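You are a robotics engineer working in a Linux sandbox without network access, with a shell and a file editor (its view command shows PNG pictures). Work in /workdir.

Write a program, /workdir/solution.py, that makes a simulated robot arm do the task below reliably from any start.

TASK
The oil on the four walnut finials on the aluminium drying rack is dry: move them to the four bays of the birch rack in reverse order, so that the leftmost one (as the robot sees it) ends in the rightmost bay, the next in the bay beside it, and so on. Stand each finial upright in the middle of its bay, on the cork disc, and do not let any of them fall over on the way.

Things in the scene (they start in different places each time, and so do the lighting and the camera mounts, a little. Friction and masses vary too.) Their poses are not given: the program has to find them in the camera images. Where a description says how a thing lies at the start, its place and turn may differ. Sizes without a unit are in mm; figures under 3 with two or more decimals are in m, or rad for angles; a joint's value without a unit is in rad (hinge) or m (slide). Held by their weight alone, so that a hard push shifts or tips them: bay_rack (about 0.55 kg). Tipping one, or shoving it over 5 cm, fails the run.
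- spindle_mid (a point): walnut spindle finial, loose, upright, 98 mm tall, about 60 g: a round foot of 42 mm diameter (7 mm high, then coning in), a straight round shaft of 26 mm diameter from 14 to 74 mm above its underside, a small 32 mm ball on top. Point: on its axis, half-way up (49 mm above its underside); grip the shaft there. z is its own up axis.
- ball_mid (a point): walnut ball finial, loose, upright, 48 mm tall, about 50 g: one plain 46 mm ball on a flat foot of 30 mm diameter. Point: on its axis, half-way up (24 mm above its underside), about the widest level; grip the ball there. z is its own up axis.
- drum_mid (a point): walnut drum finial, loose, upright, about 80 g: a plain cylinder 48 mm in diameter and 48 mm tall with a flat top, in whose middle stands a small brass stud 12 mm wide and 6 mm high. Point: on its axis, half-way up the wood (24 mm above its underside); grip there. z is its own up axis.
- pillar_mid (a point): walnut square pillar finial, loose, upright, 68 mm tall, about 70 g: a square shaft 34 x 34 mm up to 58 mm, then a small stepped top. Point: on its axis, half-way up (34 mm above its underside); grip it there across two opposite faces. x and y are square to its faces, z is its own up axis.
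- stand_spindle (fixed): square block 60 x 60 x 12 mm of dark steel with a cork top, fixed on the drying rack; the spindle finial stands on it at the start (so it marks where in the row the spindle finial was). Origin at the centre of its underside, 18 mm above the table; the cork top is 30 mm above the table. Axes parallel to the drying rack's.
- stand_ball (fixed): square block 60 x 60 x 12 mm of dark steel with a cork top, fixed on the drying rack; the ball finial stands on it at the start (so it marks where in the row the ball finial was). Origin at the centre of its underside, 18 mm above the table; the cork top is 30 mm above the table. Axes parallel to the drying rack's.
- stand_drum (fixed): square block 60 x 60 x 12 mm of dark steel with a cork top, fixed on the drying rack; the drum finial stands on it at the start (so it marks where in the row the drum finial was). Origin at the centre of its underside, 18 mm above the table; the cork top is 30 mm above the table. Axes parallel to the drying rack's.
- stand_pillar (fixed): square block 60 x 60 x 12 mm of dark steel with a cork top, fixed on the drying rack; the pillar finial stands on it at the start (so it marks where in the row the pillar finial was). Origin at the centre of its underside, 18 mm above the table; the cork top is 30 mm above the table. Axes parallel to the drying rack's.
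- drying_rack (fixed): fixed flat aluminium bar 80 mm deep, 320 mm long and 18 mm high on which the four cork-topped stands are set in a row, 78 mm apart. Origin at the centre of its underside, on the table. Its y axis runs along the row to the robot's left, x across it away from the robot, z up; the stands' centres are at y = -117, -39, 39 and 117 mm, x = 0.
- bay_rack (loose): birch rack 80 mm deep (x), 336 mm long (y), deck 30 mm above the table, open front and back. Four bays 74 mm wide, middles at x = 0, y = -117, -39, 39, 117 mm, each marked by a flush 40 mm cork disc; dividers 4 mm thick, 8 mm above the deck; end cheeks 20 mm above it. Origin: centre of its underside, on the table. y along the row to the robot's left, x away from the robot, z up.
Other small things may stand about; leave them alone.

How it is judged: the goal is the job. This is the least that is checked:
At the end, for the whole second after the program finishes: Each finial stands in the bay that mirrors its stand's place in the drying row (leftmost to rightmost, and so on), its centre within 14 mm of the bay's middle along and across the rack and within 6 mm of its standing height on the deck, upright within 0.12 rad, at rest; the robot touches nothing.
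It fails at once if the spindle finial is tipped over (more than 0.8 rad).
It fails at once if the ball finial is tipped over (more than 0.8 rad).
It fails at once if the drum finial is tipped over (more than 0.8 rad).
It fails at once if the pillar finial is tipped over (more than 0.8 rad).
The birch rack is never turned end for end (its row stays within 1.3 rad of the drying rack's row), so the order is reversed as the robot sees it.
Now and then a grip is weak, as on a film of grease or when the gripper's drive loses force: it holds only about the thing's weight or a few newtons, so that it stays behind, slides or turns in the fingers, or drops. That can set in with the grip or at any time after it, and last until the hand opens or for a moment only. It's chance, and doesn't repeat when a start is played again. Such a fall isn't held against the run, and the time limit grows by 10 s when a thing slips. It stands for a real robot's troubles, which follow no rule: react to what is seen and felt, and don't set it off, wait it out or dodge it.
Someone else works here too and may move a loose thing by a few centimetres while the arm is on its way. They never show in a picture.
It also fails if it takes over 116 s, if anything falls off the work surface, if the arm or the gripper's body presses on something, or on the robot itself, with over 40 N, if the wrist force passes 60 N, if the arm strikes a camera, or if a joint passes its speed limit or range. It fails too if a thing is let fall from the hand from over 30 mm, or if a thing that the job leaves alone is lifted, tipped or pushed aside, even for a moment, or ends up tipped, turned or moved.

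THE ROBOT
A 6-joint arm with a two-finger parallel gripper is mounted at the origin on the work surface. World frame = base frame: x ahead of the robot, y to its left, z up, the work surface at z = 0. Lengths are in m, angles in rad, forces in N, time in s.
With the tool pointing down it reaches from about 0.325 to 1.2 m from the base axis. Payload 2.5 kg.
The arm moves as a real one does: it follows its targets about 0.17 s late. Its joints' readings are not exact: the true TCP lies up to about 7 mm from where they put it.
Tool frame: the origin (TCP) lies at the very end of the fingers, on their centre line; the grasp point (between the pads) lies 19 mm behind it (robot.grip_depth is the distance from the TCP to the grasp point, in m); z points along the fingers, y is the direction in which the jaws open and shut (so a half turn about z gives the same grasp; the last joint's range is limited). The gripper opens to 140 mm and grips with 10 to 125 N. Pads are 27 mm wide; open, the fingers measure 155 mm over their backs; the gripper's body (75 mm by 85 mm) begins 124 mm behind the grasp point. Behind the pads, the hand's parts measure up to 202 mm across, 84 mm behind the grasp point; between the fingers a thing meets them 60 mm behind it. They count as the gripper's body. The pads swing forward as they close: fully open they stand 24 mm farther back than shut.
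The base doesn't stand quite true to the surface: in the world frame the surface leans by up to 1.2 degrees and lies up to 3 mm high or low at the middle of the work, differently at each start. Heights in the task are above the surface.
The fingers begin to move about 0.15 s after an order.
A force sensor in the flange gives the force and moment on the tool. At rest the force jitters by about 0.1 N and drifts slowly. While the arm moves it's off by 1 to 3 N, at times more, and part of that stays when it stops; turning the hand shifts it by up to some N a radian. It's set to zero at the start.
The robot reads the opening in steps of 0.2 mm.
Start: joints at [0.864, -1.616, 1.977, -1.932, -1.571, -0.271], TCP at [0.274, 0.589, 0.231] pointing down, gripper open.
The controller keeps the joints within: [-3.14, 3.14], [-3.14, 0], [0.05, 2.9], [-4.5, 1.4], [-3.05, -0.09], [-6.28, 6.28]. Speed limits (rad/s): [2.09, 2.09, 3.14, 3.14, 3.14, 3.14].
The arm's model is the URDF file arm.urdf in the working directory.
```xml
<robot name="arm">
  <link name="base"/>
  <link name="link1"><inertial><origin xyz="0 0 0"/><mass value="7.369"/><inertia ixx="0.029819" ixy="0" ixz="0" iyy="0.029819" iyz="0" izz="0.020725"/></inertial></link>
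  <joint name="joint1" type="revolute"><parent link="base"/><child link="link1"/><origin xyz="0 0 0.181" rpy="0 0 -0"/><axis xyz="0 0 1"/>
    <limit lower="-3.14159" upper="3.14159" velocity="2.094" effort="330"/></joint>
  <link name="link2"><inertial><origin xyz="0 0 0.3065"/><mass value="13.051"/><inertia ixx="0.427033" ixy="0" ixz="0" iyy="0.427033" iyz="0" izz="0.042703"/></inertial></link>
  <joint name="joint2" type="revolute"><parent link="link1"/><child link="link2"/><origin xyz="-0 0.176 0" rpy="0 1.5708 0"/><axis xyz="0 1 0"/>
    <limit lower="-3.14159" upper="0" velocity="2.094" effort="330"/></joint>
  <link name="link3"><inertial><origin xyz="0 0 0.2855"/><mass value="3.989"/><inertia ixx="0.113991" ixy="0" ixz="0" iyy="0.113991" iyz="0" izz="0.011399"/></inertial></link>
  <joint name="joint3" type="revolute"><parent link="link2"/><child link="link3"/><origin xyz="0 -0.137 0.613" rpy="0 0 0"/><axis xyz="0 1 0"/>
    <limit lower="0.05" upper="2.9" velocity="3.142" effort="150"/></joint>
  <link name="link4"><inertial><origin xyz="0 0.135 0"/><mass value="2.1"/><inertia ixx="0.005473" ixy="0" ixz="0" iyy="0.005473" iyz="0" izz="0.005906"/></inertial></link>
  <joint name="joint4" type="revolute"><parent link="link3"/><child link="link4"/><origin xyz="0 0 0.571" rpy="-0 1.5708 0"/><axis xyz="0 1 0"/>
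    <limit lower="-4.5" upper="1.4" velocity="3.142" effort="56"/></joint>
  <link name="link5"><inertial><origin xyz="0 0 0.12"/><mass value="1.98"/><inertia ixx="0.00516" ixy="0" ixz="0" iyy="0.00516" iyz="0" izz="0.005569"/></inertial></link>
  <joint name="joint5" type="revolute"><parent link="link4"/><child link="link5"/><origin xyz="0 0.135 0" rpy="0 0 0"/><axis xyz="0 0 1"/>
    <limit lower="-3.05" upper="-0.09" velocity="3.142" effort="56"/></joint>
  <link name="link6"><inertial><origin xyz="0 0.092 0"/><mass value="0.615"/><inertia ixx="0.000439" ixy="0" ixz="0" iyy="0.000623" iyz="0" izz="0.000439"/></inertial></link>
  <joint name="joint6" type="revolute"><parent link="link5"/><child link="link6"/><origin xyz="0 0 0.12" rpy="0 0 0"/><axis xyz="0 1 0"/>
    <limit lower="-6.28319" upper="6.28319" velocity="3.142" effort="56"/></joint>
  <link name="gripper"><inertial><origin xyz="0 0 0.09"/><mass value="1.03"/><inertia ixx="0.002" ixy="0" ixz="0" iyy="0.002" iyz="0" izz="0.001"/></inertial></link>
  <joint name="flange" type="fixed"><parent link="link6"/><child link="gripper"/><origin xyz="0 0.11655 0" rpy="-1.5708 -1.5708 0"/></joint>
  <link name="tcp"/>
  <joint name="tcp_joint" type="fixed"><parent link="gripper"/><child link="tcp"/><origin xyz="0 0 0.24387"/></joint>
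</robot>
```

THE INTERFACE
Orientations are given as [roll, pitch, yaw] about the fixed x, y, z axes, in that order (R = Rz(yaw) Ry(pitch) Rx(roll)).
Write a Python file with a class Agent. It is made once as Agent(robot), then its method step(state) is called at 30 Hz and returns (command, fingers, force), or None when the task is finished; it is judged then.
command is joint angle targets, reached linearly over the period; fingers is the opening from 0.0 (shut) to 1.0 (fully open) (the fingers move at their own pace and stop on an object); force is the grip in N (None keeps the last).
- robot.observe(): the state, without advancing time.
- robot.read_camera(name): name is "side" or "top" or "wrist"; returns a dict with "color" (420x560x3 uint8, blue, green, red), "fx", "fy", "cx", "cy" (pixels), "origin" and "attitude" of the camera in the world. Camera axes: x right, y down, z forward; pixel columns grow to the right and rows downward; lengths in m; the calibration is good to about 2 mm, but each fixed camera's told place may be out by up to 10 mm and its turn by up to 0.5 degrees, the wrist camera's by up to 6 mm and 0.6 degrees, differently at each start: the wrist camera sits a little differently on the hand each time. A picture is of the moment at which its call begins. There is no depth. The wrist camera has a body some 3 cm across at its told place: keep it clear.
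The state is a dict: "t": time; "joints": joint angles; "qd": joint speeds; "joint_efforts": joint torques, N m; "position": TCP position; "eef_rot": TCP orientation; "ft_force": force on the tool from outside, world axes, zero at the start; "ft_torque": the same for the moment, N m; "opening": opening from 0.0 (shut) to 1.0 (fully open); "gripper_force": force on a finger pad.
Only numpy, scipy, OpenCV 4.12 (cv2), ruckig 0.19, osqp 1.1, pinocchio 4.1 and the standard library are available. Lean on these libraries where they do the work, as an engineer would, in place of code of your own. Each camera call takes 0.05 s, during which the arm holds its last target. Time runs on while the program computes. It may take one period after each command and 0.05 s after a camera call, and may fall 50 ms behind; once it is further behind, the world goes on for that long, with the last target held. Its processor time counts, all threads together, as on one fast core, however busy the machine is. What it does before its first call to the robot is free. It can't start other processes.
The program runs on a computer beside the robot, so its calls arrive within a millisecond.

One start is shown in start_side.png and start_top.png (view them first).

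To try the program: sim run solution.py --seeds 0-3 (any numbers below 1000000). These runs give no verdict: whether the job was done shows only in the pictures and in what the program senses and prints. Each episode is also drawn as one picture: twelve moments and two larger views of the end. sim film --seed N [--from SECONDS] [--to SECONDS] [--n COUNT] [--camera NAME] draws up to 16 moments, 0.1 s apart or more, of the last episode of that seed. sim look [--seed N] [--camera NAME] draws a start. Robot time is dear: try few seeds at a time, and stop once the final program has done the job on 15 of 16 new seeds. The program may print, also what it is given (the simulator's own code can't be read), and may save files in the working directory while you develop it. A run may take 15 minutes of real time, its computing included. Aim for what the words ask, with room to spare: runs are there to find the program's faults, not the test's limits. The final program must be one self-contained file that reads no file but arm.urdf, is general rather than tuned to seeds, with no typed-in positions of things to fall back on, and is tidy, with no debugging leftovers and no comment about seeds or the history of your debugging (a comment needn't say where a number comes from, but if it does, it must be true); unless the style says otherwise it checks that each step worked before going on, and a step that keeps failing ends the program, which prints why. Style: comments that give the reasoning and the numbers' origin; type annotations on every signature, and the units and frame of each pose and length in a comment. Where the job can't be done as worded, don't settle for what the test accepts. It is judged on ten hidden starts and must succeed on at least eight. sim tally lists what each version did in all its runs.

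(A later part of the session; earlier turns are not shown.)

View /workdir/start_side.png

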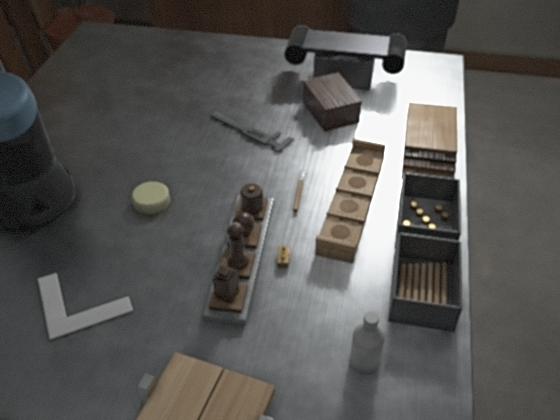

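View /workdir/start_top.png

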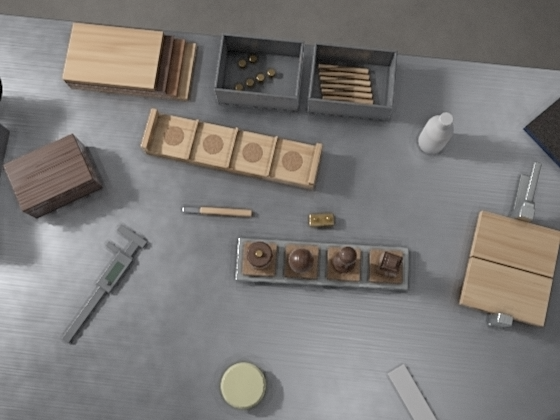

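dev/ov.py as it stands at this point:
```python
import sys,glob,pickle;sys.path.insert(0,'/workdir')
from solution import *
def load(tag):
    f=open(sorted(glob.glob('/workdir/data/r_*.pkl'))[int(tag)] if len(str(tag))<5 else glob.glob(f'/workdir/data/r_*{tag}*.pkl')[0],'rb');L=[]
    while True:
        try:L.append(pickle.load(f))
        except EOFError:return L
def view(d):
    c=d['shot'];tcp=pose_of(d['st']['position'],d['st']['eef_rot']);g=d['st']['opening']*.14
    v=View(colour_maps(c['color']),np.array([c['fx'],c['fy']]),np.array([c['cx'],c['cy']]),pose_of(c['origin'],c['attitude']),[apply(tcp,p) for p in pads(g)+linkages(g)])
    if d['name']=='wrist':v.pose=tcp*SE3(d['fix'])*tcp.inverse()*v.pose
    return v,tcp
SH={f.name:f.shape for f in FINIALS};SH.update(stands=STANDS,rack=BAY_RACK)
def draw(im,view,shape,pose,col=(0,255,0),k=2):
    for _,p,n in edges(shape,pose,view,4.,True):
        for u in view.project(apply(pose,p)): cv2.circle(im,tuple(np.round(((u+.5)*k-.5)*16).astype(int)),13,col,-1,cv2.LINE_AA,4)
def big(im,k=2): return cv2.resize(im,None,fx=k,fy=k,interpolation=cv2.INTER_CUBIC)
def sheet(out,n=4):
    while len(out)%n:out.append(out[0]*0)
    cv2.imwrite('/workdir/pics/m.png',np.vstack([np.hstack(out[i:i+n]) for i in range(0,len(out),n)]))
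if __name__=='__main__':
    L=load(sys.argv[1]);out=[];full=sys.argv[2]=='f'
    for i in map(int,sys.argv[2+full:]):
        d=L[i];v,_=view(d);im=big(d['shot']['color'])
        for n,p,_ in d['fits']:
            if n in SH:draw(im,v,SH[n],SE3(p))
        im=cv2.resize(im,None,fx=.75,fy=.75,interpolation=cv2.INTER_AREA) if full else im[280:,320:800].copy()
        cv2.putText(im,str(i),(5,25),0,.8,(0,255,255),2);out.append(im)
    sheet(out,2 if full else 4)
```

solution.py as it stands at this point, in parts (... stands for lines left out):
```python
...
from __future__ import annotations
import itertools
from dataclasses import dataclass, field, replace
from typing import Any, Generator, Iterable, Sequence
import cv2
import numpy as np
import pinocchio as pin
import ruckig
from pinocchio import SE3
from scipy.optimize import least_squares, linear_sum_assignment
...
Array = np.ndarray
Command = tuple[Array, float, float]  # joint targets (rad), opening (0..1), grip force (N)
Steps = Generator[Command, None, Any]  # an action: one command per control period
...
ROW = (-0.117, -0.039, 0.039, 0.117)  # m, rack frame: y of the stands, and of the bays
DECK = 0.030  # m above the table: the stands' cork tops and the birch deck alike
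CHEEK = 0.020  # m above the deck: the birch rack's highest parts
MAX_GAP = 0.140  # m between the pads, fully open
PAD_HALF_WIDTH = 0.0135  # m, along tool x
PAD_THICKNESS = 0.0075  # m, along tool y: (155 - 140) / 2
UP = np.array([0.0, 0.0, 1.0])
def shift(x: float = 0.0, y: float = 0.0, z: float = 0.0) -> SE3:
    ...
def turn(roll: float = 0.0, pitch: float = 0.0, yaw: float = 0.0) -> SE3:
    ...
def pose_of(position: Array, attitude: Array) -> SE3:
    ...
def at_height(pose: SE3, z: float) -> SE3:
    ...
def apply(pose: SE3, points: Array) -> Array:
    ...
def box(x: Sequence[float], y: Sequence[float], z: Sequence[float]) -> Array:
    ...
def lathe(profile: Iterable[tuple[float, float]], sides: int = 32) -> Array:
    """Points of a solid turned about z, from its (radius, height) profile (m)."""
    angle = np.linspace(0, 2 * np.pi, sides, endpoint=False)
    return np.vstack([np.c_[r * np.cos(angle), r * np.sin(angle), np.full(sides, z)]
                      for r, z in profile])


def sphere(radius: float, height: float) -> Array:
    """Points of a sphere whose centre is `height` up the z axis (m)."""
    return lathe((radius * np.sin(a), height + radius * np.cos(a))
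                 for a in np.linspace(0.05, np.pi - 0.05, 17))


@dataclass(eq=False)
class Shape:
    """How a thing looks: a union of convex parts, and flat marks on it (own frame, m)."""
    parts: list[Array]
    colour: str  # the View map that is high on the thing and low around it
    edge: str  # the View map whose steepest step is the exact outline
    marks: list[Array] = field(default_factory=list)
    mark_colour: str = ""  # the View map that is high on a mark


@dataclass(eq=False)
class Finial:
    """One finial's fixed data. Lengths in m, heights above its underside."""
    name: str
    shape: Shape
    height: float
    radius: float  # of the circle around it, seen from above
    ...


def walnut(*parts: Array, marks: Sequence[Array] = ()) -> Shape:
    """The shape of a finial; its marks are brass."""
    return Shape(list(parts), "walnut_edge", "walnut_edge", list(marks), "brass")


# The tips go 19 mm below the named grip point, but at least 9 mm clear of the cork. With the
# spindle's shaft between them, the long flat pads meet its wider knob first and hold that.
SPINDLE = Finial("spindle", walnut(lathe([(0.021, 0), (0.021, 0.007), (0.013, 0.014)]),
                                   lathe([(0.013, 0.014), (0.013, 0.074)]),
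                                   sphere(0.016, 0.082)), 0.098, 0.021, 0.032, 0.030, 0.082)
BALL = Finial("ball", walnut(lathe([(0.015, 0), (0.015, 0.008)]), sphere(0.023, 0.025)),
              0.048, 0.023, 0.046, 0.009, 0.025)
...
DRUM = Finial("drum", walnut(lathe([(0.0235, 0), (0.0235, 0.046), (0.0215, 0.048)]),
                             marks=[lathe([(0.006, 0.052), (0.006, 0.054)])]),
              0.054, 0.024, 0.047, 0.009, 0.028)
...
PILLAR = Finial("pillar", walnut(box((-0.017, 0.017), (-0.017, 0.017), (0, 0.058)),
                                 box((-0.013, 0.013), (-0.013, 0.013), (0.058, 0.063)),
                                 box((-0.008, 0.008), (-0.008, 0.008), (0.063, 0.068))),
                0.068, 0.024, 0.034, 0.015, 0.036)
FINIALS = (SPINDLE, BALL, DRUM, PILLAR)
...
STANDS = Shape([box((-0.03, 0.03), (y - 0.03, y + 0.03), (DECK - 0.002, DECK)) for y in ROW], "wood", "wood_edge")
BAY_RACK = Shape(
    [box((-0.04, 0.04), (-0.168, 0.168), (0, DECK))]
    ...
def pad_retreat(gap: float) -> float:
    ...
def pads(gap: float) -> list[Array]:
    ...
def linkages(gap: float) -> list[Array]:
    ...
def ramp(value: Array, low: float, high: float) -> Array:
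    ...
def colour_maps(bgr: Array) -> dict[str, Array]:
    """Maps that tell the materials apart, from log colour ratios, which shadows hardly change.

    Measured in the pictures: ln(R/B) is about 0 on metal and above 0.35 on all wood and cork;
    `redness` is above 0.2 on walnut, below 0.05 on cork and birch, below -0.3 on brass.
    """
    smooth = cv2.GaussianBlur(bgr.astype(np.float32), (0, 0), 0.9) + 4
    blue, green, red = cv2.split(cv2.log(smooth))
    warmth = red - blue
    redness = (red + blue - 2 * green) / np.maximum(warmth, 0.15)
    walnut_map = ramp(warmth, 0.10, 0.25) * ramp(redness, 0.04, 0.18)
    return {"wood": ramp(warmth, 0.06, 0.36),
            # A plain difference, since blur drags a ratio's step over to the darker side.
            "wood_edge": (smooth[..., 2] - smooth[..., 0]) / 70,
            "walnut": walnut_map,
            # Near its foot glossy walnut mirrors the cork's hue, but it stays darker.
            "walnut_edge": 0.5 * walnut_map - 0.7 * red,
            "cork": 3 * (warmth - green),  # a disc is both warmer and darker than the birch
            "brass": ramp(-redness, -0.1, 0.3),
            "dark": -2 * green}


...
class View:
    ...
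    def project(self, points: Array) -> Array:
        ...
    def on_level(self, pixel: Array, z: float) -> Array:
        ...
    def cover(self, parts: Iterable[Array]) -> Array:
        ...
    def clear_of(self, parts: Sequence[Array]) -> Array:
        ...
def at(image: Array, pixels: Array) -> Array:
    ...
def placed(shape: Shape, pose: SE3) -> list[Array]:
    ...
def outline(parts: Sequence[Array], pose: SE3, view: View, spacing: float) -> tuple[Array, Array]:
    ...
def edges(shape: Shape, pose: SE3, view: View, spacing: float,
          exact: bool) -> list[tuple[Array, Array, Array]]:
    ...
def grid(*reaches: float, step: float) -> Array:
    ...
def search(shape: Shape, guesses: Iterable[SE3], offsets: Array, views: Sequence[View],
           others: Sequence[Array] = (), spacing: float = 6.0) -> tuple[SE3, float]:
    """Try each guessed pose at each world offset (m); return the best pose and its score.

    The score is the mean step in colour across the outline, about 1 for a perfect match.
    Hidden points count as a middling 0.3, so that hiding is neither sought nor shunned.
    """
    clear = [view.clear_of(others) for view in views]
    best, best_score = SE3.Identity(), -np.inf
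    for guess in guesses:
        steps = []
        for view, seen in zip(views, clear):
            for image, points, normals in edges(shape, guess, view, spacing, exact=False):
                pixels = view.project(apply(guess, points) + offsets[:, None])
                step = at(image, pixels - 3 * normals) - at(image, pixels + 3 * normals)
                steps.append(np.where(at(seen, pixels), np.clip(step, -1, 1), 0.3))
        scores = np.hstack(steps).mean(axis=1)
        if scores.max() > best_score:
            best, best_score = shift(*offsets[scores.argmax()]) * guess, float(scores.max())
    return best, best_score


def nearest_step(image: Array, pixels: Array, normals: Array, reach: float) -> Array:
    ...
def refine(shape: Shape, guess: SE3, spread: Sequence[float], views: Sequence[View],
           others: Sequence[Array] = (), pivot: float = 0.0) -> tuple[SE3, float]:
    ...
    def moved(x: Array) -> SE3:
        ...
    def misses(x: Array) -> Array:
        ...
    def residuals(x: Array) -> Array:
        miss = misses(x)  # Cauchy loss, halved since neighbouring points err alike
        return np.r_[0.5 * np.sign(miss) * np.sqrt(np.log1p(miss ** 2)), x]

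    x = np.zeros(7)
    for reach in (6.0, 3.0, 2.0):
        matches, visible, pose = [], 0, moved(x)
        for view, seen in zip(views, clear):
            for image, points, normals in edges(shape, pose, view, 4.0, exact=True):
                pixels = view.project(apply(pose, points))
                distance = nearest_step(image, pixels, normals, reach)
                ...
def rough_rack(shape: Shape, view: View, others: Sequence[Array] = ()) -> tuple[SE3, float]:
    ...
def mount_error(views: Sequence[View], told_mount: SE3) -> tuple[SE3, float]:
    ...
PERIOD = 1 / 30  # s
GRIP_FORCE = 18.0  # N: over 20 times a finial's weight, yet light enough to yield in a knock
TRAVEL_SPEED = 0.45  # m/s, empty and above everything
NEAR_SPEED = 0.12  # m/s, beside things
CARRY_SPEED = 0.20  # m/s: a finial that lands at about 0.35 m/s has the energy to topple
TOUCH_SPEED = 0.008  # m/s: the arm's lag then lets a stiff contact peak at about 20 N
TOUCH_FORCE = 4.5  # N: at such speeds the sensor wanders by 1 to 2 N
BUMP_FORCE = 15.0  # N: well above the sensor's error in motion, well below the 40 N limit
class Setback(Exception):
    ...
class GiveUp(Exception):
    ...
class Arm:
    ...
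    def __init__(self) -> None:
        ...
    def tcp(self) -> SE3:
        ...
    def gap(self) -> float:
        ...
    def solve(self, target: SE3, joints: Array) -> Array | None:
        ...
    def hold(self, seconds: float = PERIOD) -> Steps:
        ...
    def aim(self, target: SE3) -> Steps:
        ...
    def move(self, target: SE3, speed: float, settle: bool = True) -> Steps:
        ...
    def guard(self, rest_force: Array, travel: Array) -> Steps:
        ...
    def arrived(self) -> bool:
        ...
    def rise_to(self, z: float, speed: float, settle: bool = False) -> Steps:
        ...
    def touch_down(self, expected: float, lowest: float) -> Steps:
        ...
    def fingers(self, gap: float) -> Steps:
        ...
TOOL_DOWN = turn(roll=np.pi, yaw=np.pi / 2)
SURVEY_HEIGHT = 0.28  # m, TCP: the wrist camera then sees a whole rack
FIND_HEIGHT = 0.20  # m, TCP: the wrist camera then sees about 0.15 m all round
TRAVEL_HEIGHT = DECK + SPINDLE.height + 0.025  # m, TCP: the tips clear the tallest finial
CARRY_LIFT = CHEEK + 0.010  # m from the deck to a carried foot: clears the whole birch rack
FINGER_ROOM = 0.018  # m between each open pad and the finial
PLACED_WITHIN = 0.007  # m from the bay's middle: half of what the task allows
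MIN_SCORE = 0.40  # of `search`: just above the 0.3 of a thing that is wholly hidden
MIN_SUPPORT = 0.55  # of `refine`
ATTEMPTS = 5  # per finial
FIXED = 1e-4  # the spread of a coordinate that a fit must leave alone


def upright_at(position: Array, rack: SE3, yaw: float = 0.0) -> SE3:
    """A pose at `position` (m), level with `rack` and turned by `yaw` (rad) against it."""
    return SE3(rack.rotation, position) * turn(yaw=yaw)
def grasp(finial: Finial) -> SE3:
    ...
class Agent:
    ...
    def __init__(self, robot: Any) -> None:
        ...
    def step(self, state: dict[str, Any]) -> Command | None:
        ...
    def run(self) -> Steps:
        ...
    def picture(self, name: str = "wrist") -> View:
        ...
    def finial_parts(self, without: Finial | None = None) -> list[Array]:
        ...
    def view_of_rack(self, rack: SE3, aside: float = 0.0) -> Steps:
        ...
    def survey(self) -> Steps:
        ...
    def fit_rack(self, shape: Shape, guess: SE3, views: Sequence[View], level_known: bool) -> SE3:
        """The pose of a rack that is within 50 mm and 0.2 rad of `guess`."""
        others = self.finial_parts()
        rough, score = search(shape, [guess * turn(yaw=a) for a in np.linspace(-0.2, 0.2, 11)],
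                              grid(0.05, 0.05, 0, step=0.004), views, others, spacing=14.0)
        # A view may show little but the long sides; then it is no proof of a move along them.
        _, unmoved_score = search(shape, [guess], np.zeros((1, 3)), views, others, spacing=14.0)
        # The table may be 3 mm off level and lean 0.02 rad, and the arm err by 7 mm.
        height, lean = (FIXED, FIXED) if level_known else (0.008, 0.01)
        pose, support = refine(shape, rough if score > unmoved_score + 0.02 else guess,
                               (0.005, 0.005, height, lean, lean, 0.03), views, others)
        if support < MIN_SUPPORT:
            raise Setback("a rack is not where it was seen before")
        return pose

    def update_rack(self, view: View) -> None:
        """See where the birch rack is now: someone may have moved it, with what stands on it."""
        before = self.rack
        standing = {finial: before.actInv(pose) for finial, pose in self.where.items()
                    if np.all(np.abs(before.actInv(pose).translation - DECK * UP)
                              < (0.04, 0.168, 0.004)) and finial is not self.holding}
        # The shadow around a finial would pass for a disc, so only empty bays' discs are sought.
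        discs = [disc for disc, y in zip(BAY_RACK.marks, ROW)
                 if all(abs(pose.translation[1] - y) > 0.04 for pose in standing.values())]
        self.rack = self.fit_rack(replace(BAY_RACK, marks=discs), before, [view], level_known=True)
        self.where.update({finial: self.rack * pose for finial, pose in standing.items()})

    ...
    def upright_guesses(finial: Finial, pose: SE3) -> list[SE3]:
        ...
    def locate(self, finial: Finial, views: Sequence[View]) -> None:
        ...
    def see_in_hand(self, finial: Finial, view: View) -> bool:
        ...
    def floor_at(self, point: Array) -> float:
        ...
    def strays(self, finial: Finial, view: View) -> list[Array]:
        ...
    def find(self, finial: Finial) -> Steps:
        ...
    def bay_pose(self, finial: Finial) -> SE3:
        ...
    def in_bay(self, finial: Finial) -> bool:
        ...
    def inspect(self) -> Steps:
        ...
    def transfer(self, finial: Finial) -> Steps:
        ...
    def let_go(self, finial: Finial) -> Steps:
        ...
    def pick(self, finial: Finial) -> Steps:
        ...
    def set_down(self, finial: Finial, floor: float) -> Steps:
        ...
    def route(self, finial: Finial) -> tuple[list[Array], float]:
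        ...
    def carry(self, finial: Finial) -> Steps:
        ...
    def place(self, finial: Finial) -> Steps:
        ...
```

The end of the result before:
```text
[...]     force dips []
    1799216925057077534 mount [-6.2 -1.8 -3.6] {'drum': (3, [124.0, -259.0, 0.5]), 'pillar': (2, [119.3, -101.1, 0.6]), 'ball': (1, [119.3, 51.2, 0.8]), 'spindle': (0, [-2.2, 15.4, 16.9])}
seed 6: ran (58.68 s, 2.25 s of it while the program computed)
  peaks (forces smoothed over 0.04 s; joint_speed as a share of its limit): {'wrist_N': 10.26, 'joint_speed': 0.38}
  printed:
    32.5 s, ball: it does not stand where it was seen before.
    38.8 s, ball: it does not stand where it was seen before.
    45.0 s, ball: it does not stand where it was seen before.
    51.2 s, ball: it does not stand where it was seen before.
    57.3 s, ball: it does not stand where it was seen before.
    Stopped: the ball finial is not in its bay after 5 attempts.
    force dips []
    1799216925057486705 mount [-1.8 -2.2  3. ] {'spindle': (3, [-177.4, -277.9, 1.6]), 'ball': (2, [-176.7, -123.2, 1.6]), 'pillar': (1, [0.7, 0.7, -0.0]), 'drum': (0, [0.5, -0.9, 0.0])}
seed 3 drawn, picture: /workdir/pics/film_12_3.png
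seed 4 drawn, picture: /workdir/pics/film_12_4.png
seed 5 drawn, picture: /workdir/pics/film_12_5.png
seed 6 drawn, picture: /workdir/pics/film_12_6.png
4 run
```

```bash
cd /workdir; cat data/r_*7077534.txt; sed -n 20,50p data/r_*7486705.txt; grep -h touch data/r_17992169250570*.txt
```

View /workdir/pics/film_12_5.png

```text
  5.7 #4 mount_error pads [6.2 1.8 3.6][-0.1  0.   0.2] sc 0.72 su 0.95
  5.7 #4 fit_rack stands [ 572.3 -103.     3.5][ 0.6 -0.  -2.7] sc 0.21 su 0.90
  5.7 #4 fit_rack rack [458.  -67.4   2.9][ 0.5 -0.  -6. ] sc 0.15 su 1.00
  7.2 #5 locate spindle [576.5  14.2  34.7][ 0.6 -0.  -2.7] sc 0.79 su 0.84
  7.8 #6 locate spindle [576.3  14.4  34.7][ 0.6 -0.  -2.7] sc 0.81 su 0.83
  9.0 #7 locate spindle [576.3  14.1  34.7][ 0.6 -0.  -2.7] sc 0.72 su 0.73
  9.4 #8 pick spindle slip[0.3 0.1 0. ][ 0.  0. -0.] gap 30.0 F 17 sc 0.72 su 0.95
 10.3 #9 see_in_hand spindle slip[0.3 1.  1.1][ 0.6 -0.  -0. ] gap 30.0 F 18 sc 0.72 su 0.98
 10.3 route [[527.0, 17.0], [446.0, -184.0], [446.0, -184.0]] 64
 12.9 #10 see_in_hand spindle slip[0.2 0.4 0.9][ 0.2 -0.  -0. ] gap 30.0 F 18 sc 0.72 su 0.98
 12.9 #10 fit_rack rack [458.7 -42.4   2.9][ 0.5 -0.  -6. ] sc 0.32 su 0.66
 15.7 touch at 7.3 over expected; 13.3 over lowest
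 15.7 #11 fit_rack rack [458.9 -42.    2.9][ 0.5 -0.  -6. ] sc 0.38 su 0.75
 17.3 #12 fit_rack rack [456.3 -67.7   2.9][ 0.5 -0.  -6. ] sc 0.42 su 0.96
 17.3 #12 locate spindle [ 435.9 -189.7   31.9][ 0.6 -0.  -2.7] sc 0.35 su 0.31
>>> 17.3 s, spindle: it does not stand where it was seen before.
 19.9 #14 find spindle [ 436.9 -221.6   -0.6][ 0.4  0.  -2.7] sc 0.24 su 0.33
 19.9 #14 find spindle [ 443.4 -168.9   48.9][74.4 -1.1 -6.1] sc 0.60 su 0.87
 19.9 #14 find spindle [ 443.8 -166.1   67.4][89.  -0.  -6.5] sc 0.58 su 0.64
 19.9 #14 find spindle [ 433.7 -259.4   74.1][103.7   0.9 174.4] sc 0.48 su 0.56
>>> Stopped: it lies.
 21.6 #15 locate pillar [535.8  90.5  39.3][ 0.1 -0.1 11. ] sc 0.56 su 0.79
 22.1 #16 pick pillar slip[-0.2 -0.8 -0. ][-0. -0.  0.] gap 33.5 F 18 sc 0.56 su 0.53
 22.9 #17 see_in_hand pillar slip[-0.4 -1.6 -2.6][-1.3 -0.   0. ] gap 33.5 F 18 sc 0.56 su 1.00
 22.9 route [[536.0, 90.0], [709.0, 50.0], [709.0, 50.0]] 69
 24.5 #18 see_in_hand pillar slip[ 0.1 -1.9 -2.1][-1.9 -0.  -0. ] gap 33.5 F 18 sc 0.56 su 0.98
 24.5 #18 fit_rack rack [710.6  89.4   7.6][ 0.1  0.  -2.2] sc 0.49 su 0.96
 27.6 touch at 0.2 over expected; 6.2 over lowest
 27.6 #19 fit_rack rack [710.4  89.6   7.6][ 0.1  0.  -2.2] sc 0.49 su 0.93
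 29.2 #20 fit_rack rack [710.7  89.5   7.6][ 0.1  0.  -2.2] sc 0.70 su 0.99
 29.2 #20 locate pillar [710.   51.1  37.5][ 0.1 -0.1 -2.9] sc 0.68 su 0.90
 30.5 #21 locate ball [531.1  11.8  39.2][ 0.1 -0.1 -1.5] sc 0.58 su 0.86
 31.5 #22 locate ball [531.   11.8  39.2][ 0.1 -0.1 -1.5] sc 0.52 su 0.76
 32.5 #23 locate ball [530.7  11.9  39.2][ 0.1 -0.1 -1.5] sc 0.35 su 0.71
>>> 32.5 s, ball: it does not stand where it was seen before.
 35.5 #25 find ball [530.7  11.4  39.1][-0.6  0.4 -1.5] sc 0.63 su 0.93
 35.5 #25 find ball [547.   -5.   56.2][  69.7    0.2 -136.3] sc 0.50 su 0.78
 35.5 #25 find ball [552.4  -0.4  64.6][  89.3    0.2 -119.8] sc 0.52 su 0.78
 35.5 #25 find ball [547.   -5.9  71.3][ 105.6    0.5 -137.6] sc 0.51 su 0.73
 35.5 #25 locate ball [530.9  11.7  39.1][ 0.1 -0.1 -1.5] sc 0.64 su 0.92
 36.8 #26 locate ball [531.1  12.   39.1][ 0.1 -0.1 -1.5] sc 0.58 su 0.84
 37.8 #27 locate ball [531.   12.   39.1][ 0.1 -0.1 -1.5] sc 0.52 su 0.76
 38.8 #28 locate ball [530.7  11.9  39.2][ 0.1 -0.1 -1.5] sc 0.36 su 0.69
>>> 38.8 s, ball: it does not stand where it was seen before.
 41.9 #30 find ball [531.   11.7  39.8][ 0.1 -0.2 -1.5] sc 0.63 su 0.90
 41.9 #30 find ball [547.8  -3.7  55.8][  68.4    1.4 -133.3] sc 0.51 su 0.78
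 41.9 #30 find ball [552.6  -0.   64.9][  89.5    0.2 -119. ] sc 0.51 su 0.78
 41.9 #30 find ball [551.5   0.   69.9][ 106.    -0.4 -119.8] sc 0.52 su 0.84
 41.9 #30 locate ball [531.   11.7  39.1][ 0.1 -0.1 -1.5] sc 0.64 su 0.92
 43.1 #31 locate ball [531.1  12.1  39.1][ 0.1 -0.1 -1.5] sc 0.58 su 0.90
 44.1 #32 locate ball [531.   11.8  39.1][ 0.1 -0.1 -1.5] sc 0.51 su 0.76
 45.0 #33 locate ball [530.7  11.9  39.2][ 0.1 -0.1 -1.5] sc 0.35 su 0.69
 16.8 touch at -0.3 over expected; 5.7 over lowest
 29.0 touch at 0.3 over expected; 6.3 over lowest
 41.5 touch at 0.8 over expected; 6.8 over lowest
 53.3 touch at 1.3 over expected; 7.3 over lowest
 17.5 touch at -0.0 over expected; 6.0 over lowest
 29.0 touch at -5.8 over expected; 0.2 over lowest
 39.7 touch at -0.4 over expected; 5.6 over lowest
 51.7 touch at -0.7 over expected; 5.3 over lowest
 15.7 touch at 7.3 over expected; 13.3 over lowest
```

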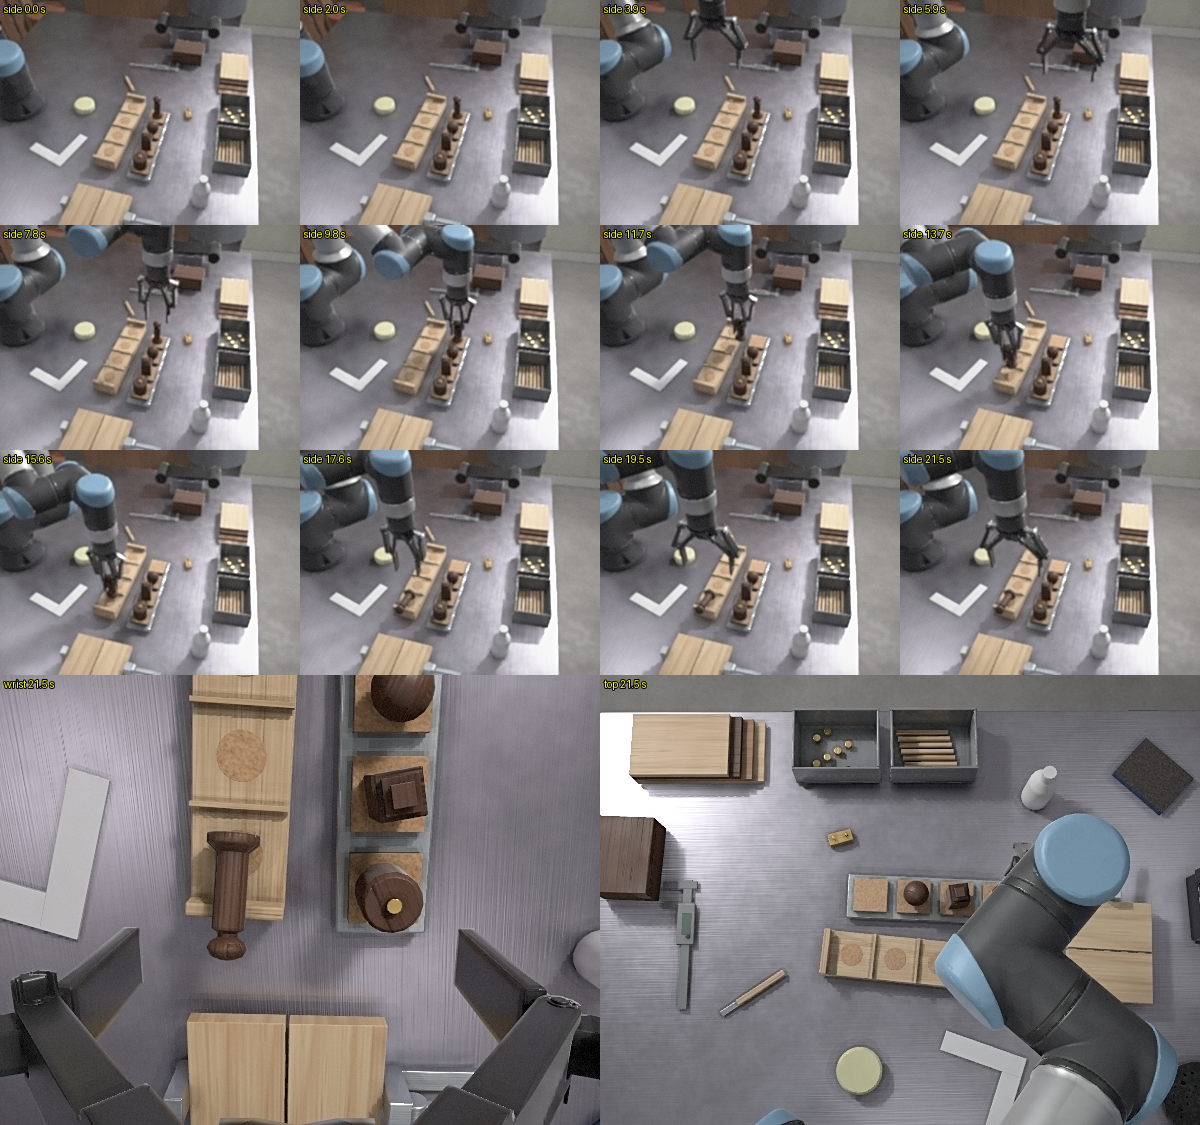

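```bash
cd /workdir; cat > dev/t10.py <<'E'
import sys;sys.path.insert(0,'dev')
from ov import *
out=[]
for tag,i,ms in (('7077534',10,('wood','cork')),('7077534',12,('wood_edge','cork')),('7486705',23,('walnut','walnut_edge'))):
    d=load(tag)[i];v,_=view(d);im=d['shot']['color'].copy()
    for n,p,_ in d['fits']: draw(im,v,SH[n],SE3(p),k=1)
    out.append(im)
    for m in ms:
        a=v.maps[m];out.append(cv2.cvtColor(np.clip((a-np.median(a[50:200,250:310]))*120+128,0,255).astype(np.uint8),8))
sheet(out,3)
E
python3 dev/t10.py
```

View /workdir/pics/m.png

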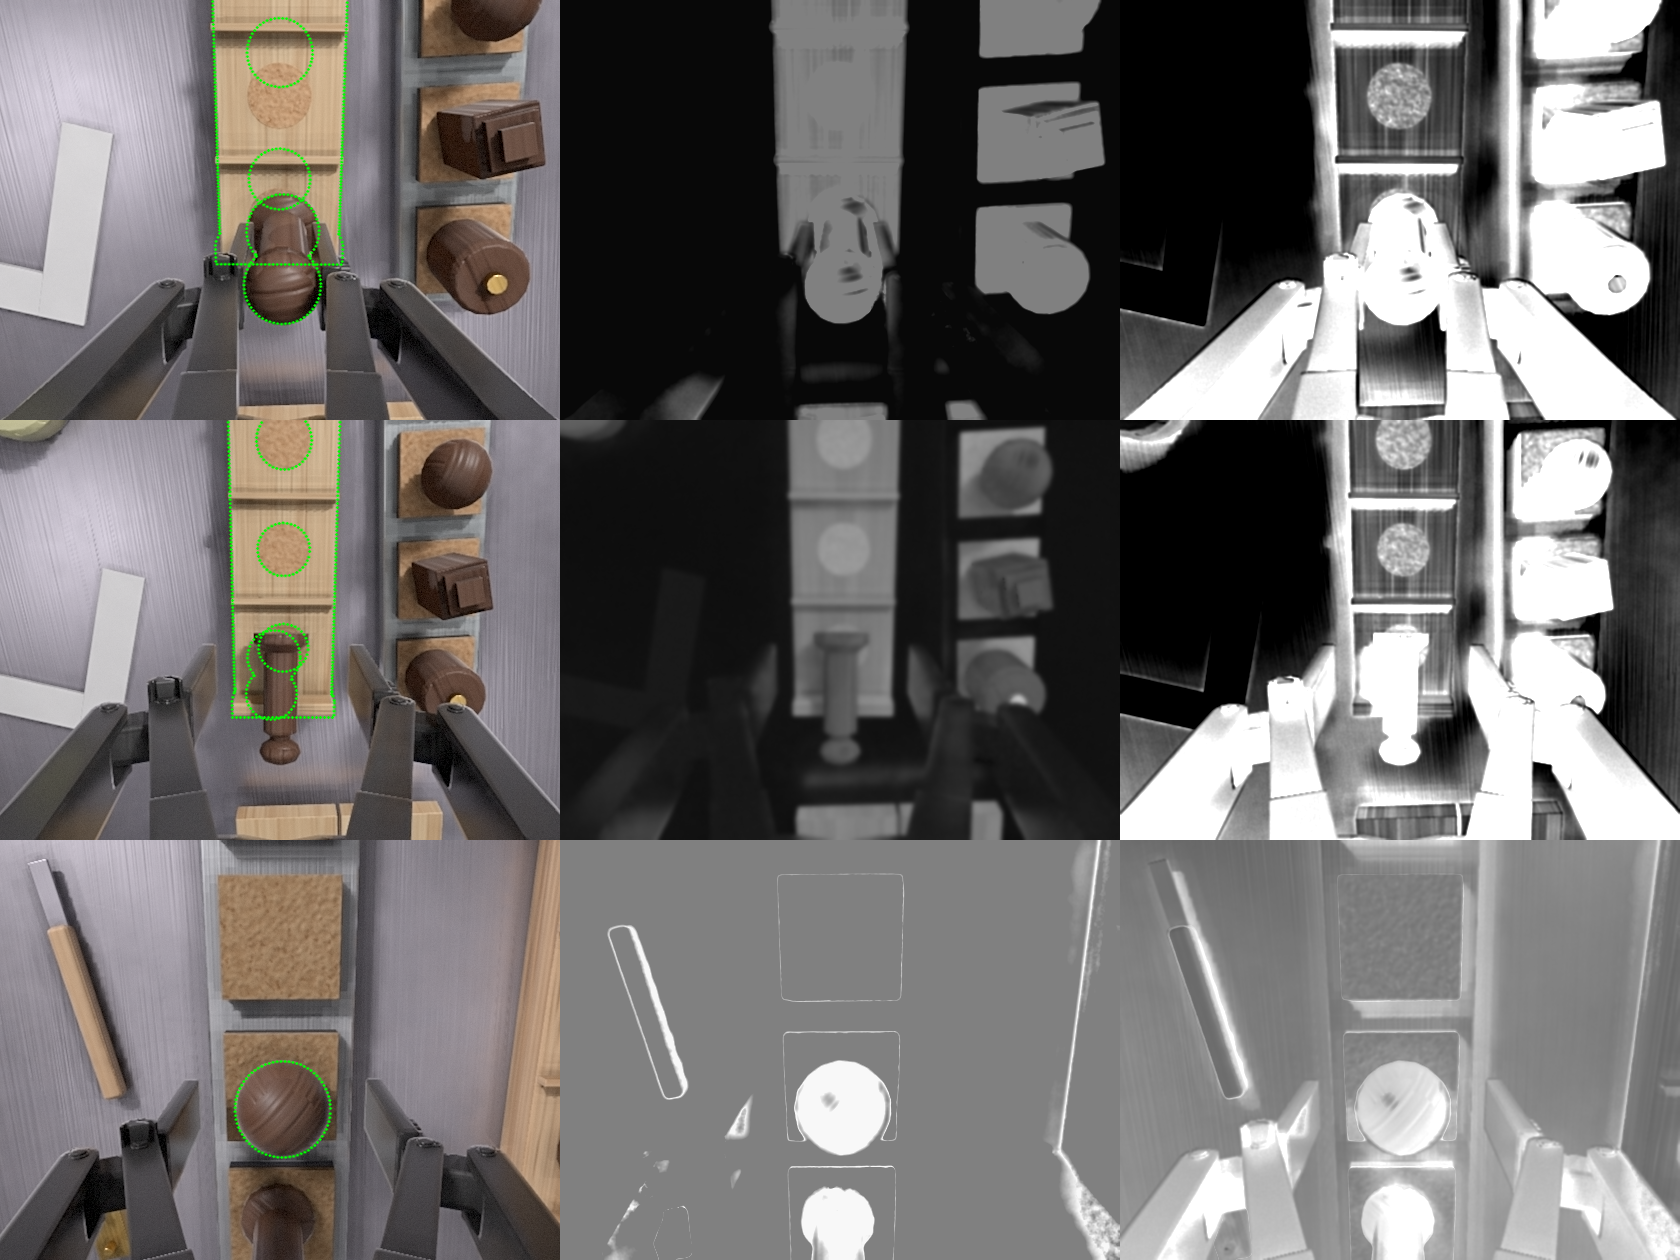

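```bash
cd /workdir; cat > dev/t11.py <<'E'
import sys;sys.path.insert(0,'dev')
from ov import *
L=load('7077534');out=[]
p=SE3(L[14]['fits'][1][1])
for i in (12,13,14):
    v,_=view(L[i]);im=big(np.clip(L[i]['shot']['color']*1.3,0,255).astype(np.uint8),4);draw(im,v,SPINDLE.shape,p,k=4);c=v.project(apply(p,np.array([0,0,.05])))*4
    out.append(cv2.getRectSubPix(im,(600,800),tuple(map(float,c))))
sheet(out,3)
np.set_printoptions(suppress=True,precision=4,linewidth=150)
t=np.load(glob.glob('data/r_*7032868.npy')[0]);print(t[(t[:,0]>27.5)&(t[:,0]<29.6)][::2])
E
python3 dev/t11.py; sed -n 12,25p data/r_*7032868.txt
```

View /workdir/pics/m.png

```text
[[27.525   0.6747 -0.1798  0.0523  1.8493 -1.1489 -0.0142  0.0439 17.0819]
 [27.5917  0.6747 -0.1798  0.0517  1.4736 -1.0871  0.1167  0.0439 17.0821]
 [27.6583  0.6747 -0.1799  0.0512  1.3092 -1.2459  0.371   0.0439 17.0823]
 [27.725   0.6747 -0.1799  0.0506  1.7213 -1.705  -0.18    0.0439 17.0824]
 [27.7917  0.6747 -0.1799  0.0501  1.7706 -1.1249 -0.4853  0.0439 17.0826]
 [27.8583  0.6747 -0.1799  0.0495  1.9411 -1.2124  0.1513  0.0439 17.083 ]
 [27.925   0.6747 -0.1799  0.049   1.4894 -0.8693  0.3006  0.0439 17.0822]
 [27.9917  0.6747 -0.1799  0.0485  0.9419 -1.4344 -0.0437  0.0439 17.0823]
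 [28.0583  0.6747 -0.1799  0.048   1.2371 -0.9522 -0.4006  0.0439 17.0825]
 [28.125   0.6747 -0.1799  0.0474  1.3082 -0.9884 -0.5425  0.0439 17.0825]
 [28.1917  0.6747 -0.1799  0.0469  1.4833 -1.0944 -0.6341  0.0439 17.0827]
 [28.2583  0.6747 -0.1799  0.0464  1.4277 -1.406   1.1648  0.0439 17.083 ]
 [28.325   0.6748 -0.1799  0.0459  1.706  -1.6541  1.7731  0.0439 17.0844]
 [28.3917  0.6748 -0.1799  0.0455  1.6437 -1.7459  2.4337  0.0441 17.0865]
 [28.4583  0.6748 -0.18    0.0449  1.8557 -1.5411  1.9899  0.0441 17.0862]
 [28.525   0.6748 -0.18    0.0444  1.5947 -1.7229  1.9734  0.0441 17.0859]
 [28.5917  0.6748 -0.1799  0.0439  1.543  -1.3062  2.0677  0.0441 17.0865]
 [28.6583  0.6748 -0.1799  0.0433  1.4332 -1.1993  2.3516  0.0441 17.0868]
 [28.725   0.6748 -0.18    0.0428  1.4447 -1.4939  2.2207  0.0441 17.086 ]
 [28.7917  0.6748 -0.18    0.0423  1.8695 -0.9206  1.6044  0.0441 17.0862]
 [28.8583  0.6748 -0.1799  0.0417  1.5907 -1.0266  1.7518  0.0441 17.0859]
 [28.925   0.6748 -0.1799  0.0413  1.3388 -1.1475  1.7609  0.0441 17.0865]
 [28.9917  0.6748 -0.1799  0.0411  1.1127 -0.7823  1.8839  0.0441 17.0868]
 [29.175   0.6748 -0.1799  0.041   1.4813 -0.5114  1.9288  0.0441 17.0853]
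 [29.2417  0.6748 -0.1799  0.041   1.5394 -0.7612  1.7385  0.0441 17.0858]
 [29.3083  0.6748 -0.1799  0.0409  1.5033 -1.0684  0.3949  0.0541  0.    ]
 [29.375   0.6747 -0.1799  0.0409  1.5442 -0.7338  0.4613  0.0706  0.    ]
 [29.4417  0.6747 -0.1799  0.0409  1.7487 -0.5711  0.3123  0.0816  0.    ]
 [29.5083  0.6747 -0.1799  0.0408  1.4192 -0.828   0.1338  0.082   0.    ]
 [29.575   0.6747 -0.1799  0.0409  1.3269 -1.1705 -0.0198  0.082   0.    ]]
 14.2 #11 fit_rack rack [ 676.4 -141.     9.4][-0.1  0.  -4.1] sc 0.32 su 0.96
 17.5 touch at -0.0 over expected; 6.0 over lowest
 17.5 #12 fit_rack rack [ 676.2 -140.8    9.4][-0.1  0.  -4.1] sc 0.46 su 0.96
 19.0 #13 fit_rack rack [ 676.5 -140.8    9.4][-0.1  0.  -4.1] sc 0.57 su 0.99
 19.0 #13 locate spindle [ 668.3 -258.9   39.5][-0.3 -0.1 -5.4] sc 0.83 su 0.98
 20.5 #14 locate ball [524.9 -61.   39.5][-0.3 -0.1 -5.4] sc 0.54 su 0.86
 21.5 #15 locate ball [524.9 -60.9  39.5][-0.3 -0.1 -5.4] sc 0.54 su 0.85
 22.4 #16 locate ball [524.8 -61.1  39.5][-0.3 -0.1 -5.4] sc 0.48 su 0.74
 22.9 #17 pick ball slip[-0.2  0.4 -0. ][ 0. -0. -0.] gap 44.1 F 18 sc 0.48 su 0.85
 23.7 #18 see_in_hand ball slip[-0.1  0.2 -1.3][ 0. -0. -0.] gap 43.9 F 17 sc 0.48 su 0.92
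 23.7 route [[525.0, -61.0], [674.0, -180.0], [674.0, -180.0]] 70
 25.4 #19 see_in_hand ball slip[-0.1  0.2  1.8][ 0. -0. -0.] gap 43.9 F 17 sc 0.48 su 1.00
 25.4 #19 fit_rack rack [ 677.3 -140.7    9.4][-0.1  0.  -4.1] sc 0.48 su 0.96
 29.0 touch at -5.8 over expected; 0.2 over lowest
```

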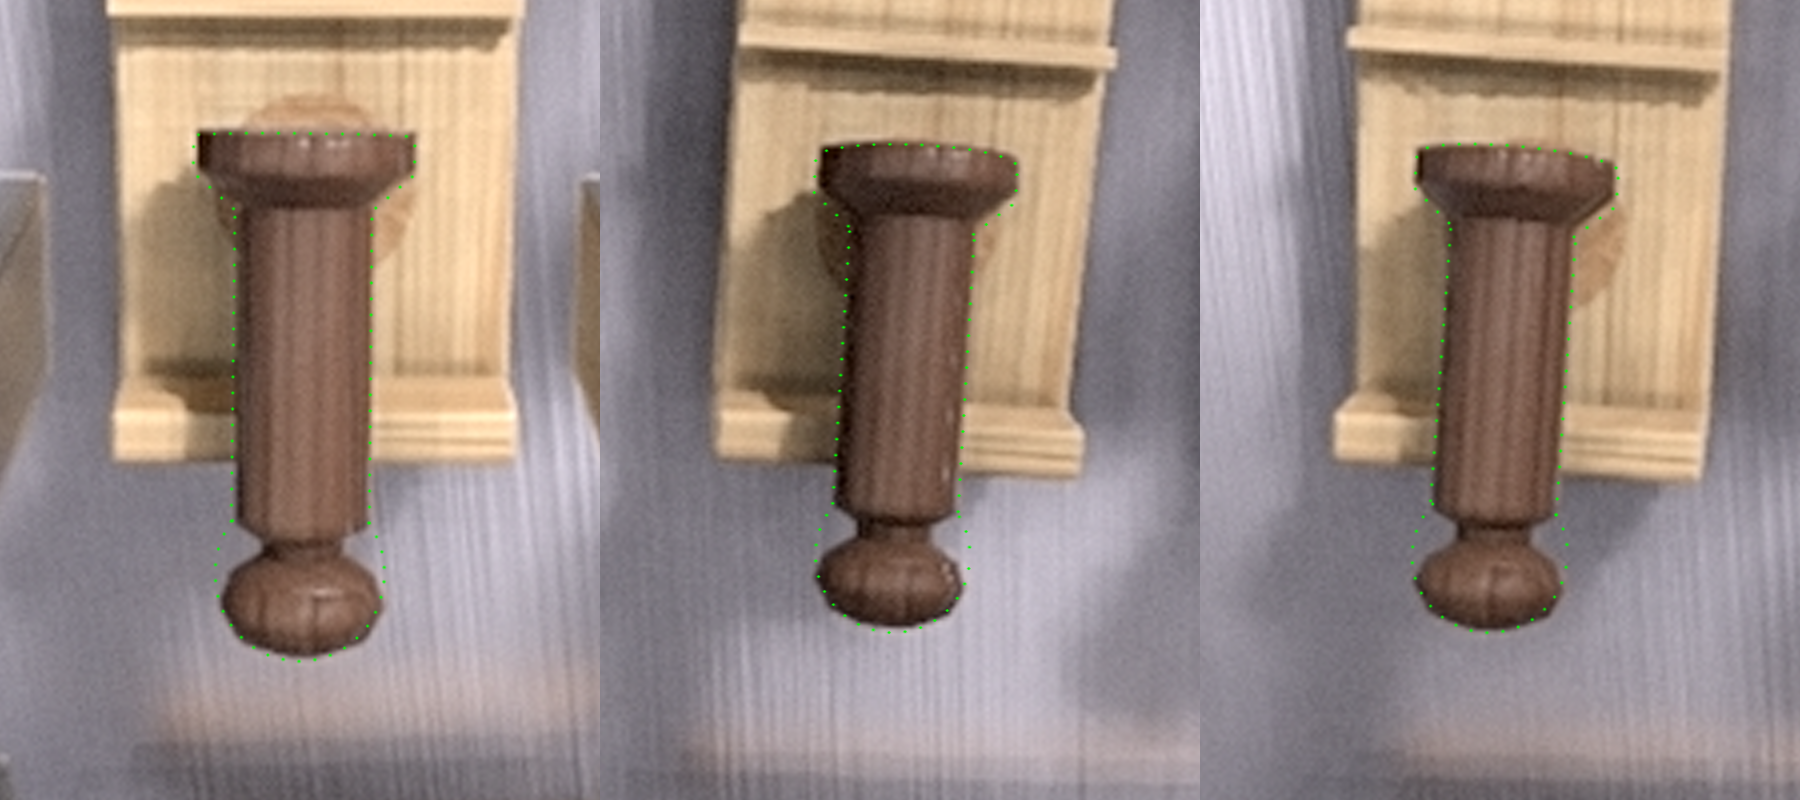

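```bash
cd /workdir; python3 - <<'E'
s=open('dev/part1.py').read()
a=s.index("def sphere");b=s.index("@dataclass(eq=False)\nclass Shape")
s=s[:a]+'''def spheroid(radius: float, half_height: float, centre: float) -> Array:
    """Points of a spheroid turned about z, with its middle at height `centre` (m)."""
    return lathe((radius * np.sin(a), centre + half_height * np.cos(a))
                 for a in np.linspace(0.05, np.pi - 0.05, 17))


'''+s[b:]
a=s.index("# The tips go 19");b=s.index("FINIALS = ")
s=s[:a]+'''# Details the task does not give (knob, chamfers, steps) are read from wrist pictures, in which
# the turned finials are faceted and so about 0.5 mm less in radius than stated.
# The tips go 19 mm below the named grip point, but at least 9 mm clear of the cork. With the
# spindle's shaft between them, the long flat pads meet its wider knob first and hold that.
SPINDLE = Finial("spindle",
                 walnut(lathe([(0.0205, 0), (0.0205, 0.007), (0.0125, 0.014)]),
                        lathe([(0.0125, 0.014), (0.0125, 0.074), (0.007, 0.079)]),
                        spheroid(0.0155, 0.010, 0.088)),
                 height=0.098, radius=0.021, width=0.031, tip_height=0.030, contact=0.088)
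BALL = Finial("ball", walnut(lathe([(0.0147, 0), (0.0147, 0.008)]), spheroid(0.0225, 0.023, 0.025)),
              height=0.048, radius=0.023, width=0.045, tip_height=0.009, contact=0.025)
DRUM = Finial("drum", walnut(lathe([(0.0235, 0), (0.0235, 0.046), (0.0215, 0.048)]),
                             marks=[lathe([(0.006, 0.052), (0.006, 0.054)])]),
              height=0.054, radius=0.024, width=0.047, tip_height=0.009, contact=0.028)
PILLAR = Finial("pillar",
                walnut(box((-0.017, 0.017), (-0.017, 0.017), (0, 0.058)),
                       box((-0.013, 0.013), (-0.013, 0.013), (0.058, 0.063)),
                       box((-0.008, 0.008), (-0.008, 0.008), (0.063, 0.068))),
                height=0.068, radius=0.024, width=0.034, tip_height=0.015, contact=0.036)
'''+s[b:]
s=s.replace('''    return {"wood": ramp''','''    # A disc is warmer and darker than the birch. So are the dividers' shadows and the grain,
    # but those are narrow, and an opening wipes them out.
    cork = cv2.morphologyEx(cv2.GaussianBlur(warmth - green, (0, 0), 1.2), cv2.MORPH_OPEN,
                            cv2.getStructuringElement(cv2.MORPH_ELLIPSE, (17, 17)))
    return {"wood": ramp''')
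s=s.replace('''"cork": 3 * (warmth - green),  # a disc is both warmer and darker than the birch''','''"cork": 8 * cork,''')
s=s.replace('''                step = at(image, pixels - 3 * normals) - at(image, pixels + 3 * normals)
''','''                step = at(image, pixels - probe * normals) - at(image, pixels + probe * normals)
''')
s=s.replace('''        for view, seen in zip(views, clear):
            for image, points, normals in edges(shape, guess''','''        for view, seen in zip(views, clear):
            # The step is taken 3 mm to either side (2 pixels at least), as the offsets are coarse.
            distance = np.linalg.norm(view.pose.translation - guess.translation)
            probe = max(2.0, 0.003 * view.focal[0] / distance)
            for image, points, normals in edges(shape, guess''')
open('dev/part1.py','w').write(s)
s=open('dev/part2.py').read()
a=s.index("        rough, score = search(shape, [guess * turn(yaw=a)");b=s.index("    def update_rack")
s=s[:a]+'''        # The table may be 3 mm off level and lean 0.02 rad, and the arm err by 7 mm.
        height, lean = (FIXED, FIXED) if level_known else (0.008, 0.01)
        spread = (0.005, 0.005, height, lean, lean, 0.03)
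        pose, _ = search(shape, [guess * turn(yaw=a) for a in np.linspace(-0.2, 0.2, 11)],
                         grid(0.05, 0.05, 0, step=0.004), views, others, spacing=14.0)
        pose, _ = refine(shape, pose, spread, views, others)
        # The long sides dominate that fit but say nothing about the place along the row, so scan
        # along it, starting from the old place and leaving that only for a clearly better one.
        pose = pose * shift(y=pose.actInv(guess).translation[1])
        _, unmoved_score = search(shape, [pose], np.zeros((1, 3)), views, others)
        moved, score = search(shape, [pose], np.outer(np.arange(-0.05, 0.05, 0.001),
                                                      pose.rotation[:, 1]), views, others)
        pose, support = refine(shape, moved if score > unmoved_score + 0.015 else pose, spread,
                               views, others)
        if support < MIN_RACK_SUPPORT:
            raise Setback("a rack is not where it was seen before")
        return pose

'''+s[b:]
s=s.replace("ATTEMPTS = 5","MIN_RACK_SUPPORT = 0.7  # higher, since the long sides alone give about 0.6\nATTEMPTS = 5")
open('dev/part2.py','w').write(s)
E
cat dev/part1.py dev/part2.py > solution.py
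cat > dev/t12.py <<'E'
import sys,time;sys.path.insert(0,'dev')
from ov import *
import solution
from multiprocessing import Pool
F={f.name:f for f in FINIALS}
def job(tag):
    L=load(tag);rng=np.random.default_rng(0);out=[];su=[]
    _r=solution.refine
    def rf(*a,**k):
        r=_r(*a,**k);su.append(r[1]);return r
    solution.refine=rf
    racks=[(i,SE3(p)) for i,d in enumerate(L) for n,p,_ in d['fits'] if n=='rack' and i>4]
    if not racks: return tag,[]
    truth=racks[-1][1]
    for i,d in enumerate(L):
        if i<5: continue
        v,tcp=view(d);a=Agent(None);a.stands=SE3(d['stands'])
        names=[n for n,_,_ in d['fits']]
        where={F[n]:SE3(p) for n,p in d['where'].items()}
        if 'rack' in names:
            for n,p,_ in d['fits']:
                if n in F and d['st']['gripper_force']>1: where[F[n]]=SE3(p);a.holding=F[n]
            if a.holding is None and d['st']['gripper_force']>1: a.holding=min(where,key=lambda f:np.linalg.norm((where[f].translation-tcp.translation)[:2]))
            for k in range(4):
                r=rng.uniform(.015,.04)*(k>0);th=rng.uniform(0,7);g=truth*shift(r*np.cos(th),r*np.sin(th))*turn(yaw=rng.uniform(-.15,.15)*(k>0))
                a.where={f:(g*truth.actInv(p) if f is not a.holding and abs(truth.actInv(p).translation[0])<.03 else p) for f,p in where.items()};a.rack=g
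                try:a.update_rack(v);e=np.linalg.norm((a.rack.translation-truth.translation)[:2])*1e3
                except Setback:e=-1
                out.append(('rack',i,k,round(e,1),round(su[-1],2)))
        if d['st']['gripper_force']<1 and len([n for n in names if n in F])==1:
            n,p,_=[x for x in d['fits'] if x[0] in F][0];p=SE3(p)
            for k in range(2):
                r=rng.uniform(.01,.04)*(k>0);th=rng.uniform(0,7);a.where=dict(where);a.where[F[n]]=p*shift(r*np.cos(th),r*np.sin(th))
                try:a.locate(F[n],[v]);e=np.linalg.norm((a.where[F[n]].translation-p.translation)[:2])*1e3
                except Setback:e=-1
                out.append((n,i,k,round(e,1),round(su[-1],2)))
    return tag,out
tags=sys.argv[1:] or [f[-16:-4] for f in sorted(glob.glob('data/r_*.pkl'))]
with Pool(4) as P:
  for tag,o in P.map(job,tags):
    print(tag,len(o),'bad:',[x for x in o if x[3]<0 or x[3]>4.5])
    print('   min su',{n:min(x[4] for x in o if x[0]==n and 0<=x[3]<4.5) for n in {x[0] for x in o if 0<=x[3]<4.5}})
E
time python3 dev/t12.py | sed 's/np.float64//g'
```

```text
335497284536 0 bad: []
   min su {}
353412529081 60 bad: []
   min su {'drum': 0.6, 'rack': 0.81, 'pillar': 0.82}
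532524389400 144 bad: [('pillar', 5, 1, (7.4), 0.61)]
   min su {'spindle': 0.82, 'drum': 0.68, 'rack': 0.84, 'pillar': 0.89, 'ball': 0.89}
925057022448 86 bad: [('rack', 19, 3, (78.0), 0.82), ('pillar', 21, 0, (7.0), 1.0), ('pillar', 21, 1, (7.0), 1.0)]
   min su {'spindle': 0.65, 'drum': 0.65, 'rack': 0.84, 'pillar': 0.85, 'ball': 0.8}
925057032868 86 bad: []
   min su {'spindle': 0.79, 'drum': 0.81, 'rack': 0.73, 'pillar': 0.92, 'ball': 0.63}
925057077534 20 bad: [('spindle', 12, 0, -1, 0.29), ('spindle', 12, 1, -1, 0.22)]
   min su {'spindle': 0.91, 'rack': 0.83}
925057486705 70 bad: [('rack', 19, 3, (77.8), 0.77)]
   min su {'drum': 0.61, 'rack': 0.87, 'ball': 0.62, 'pillar': 0.75}

real	0m24.715s
user	1m2.862s
sys	0m4.583s
```

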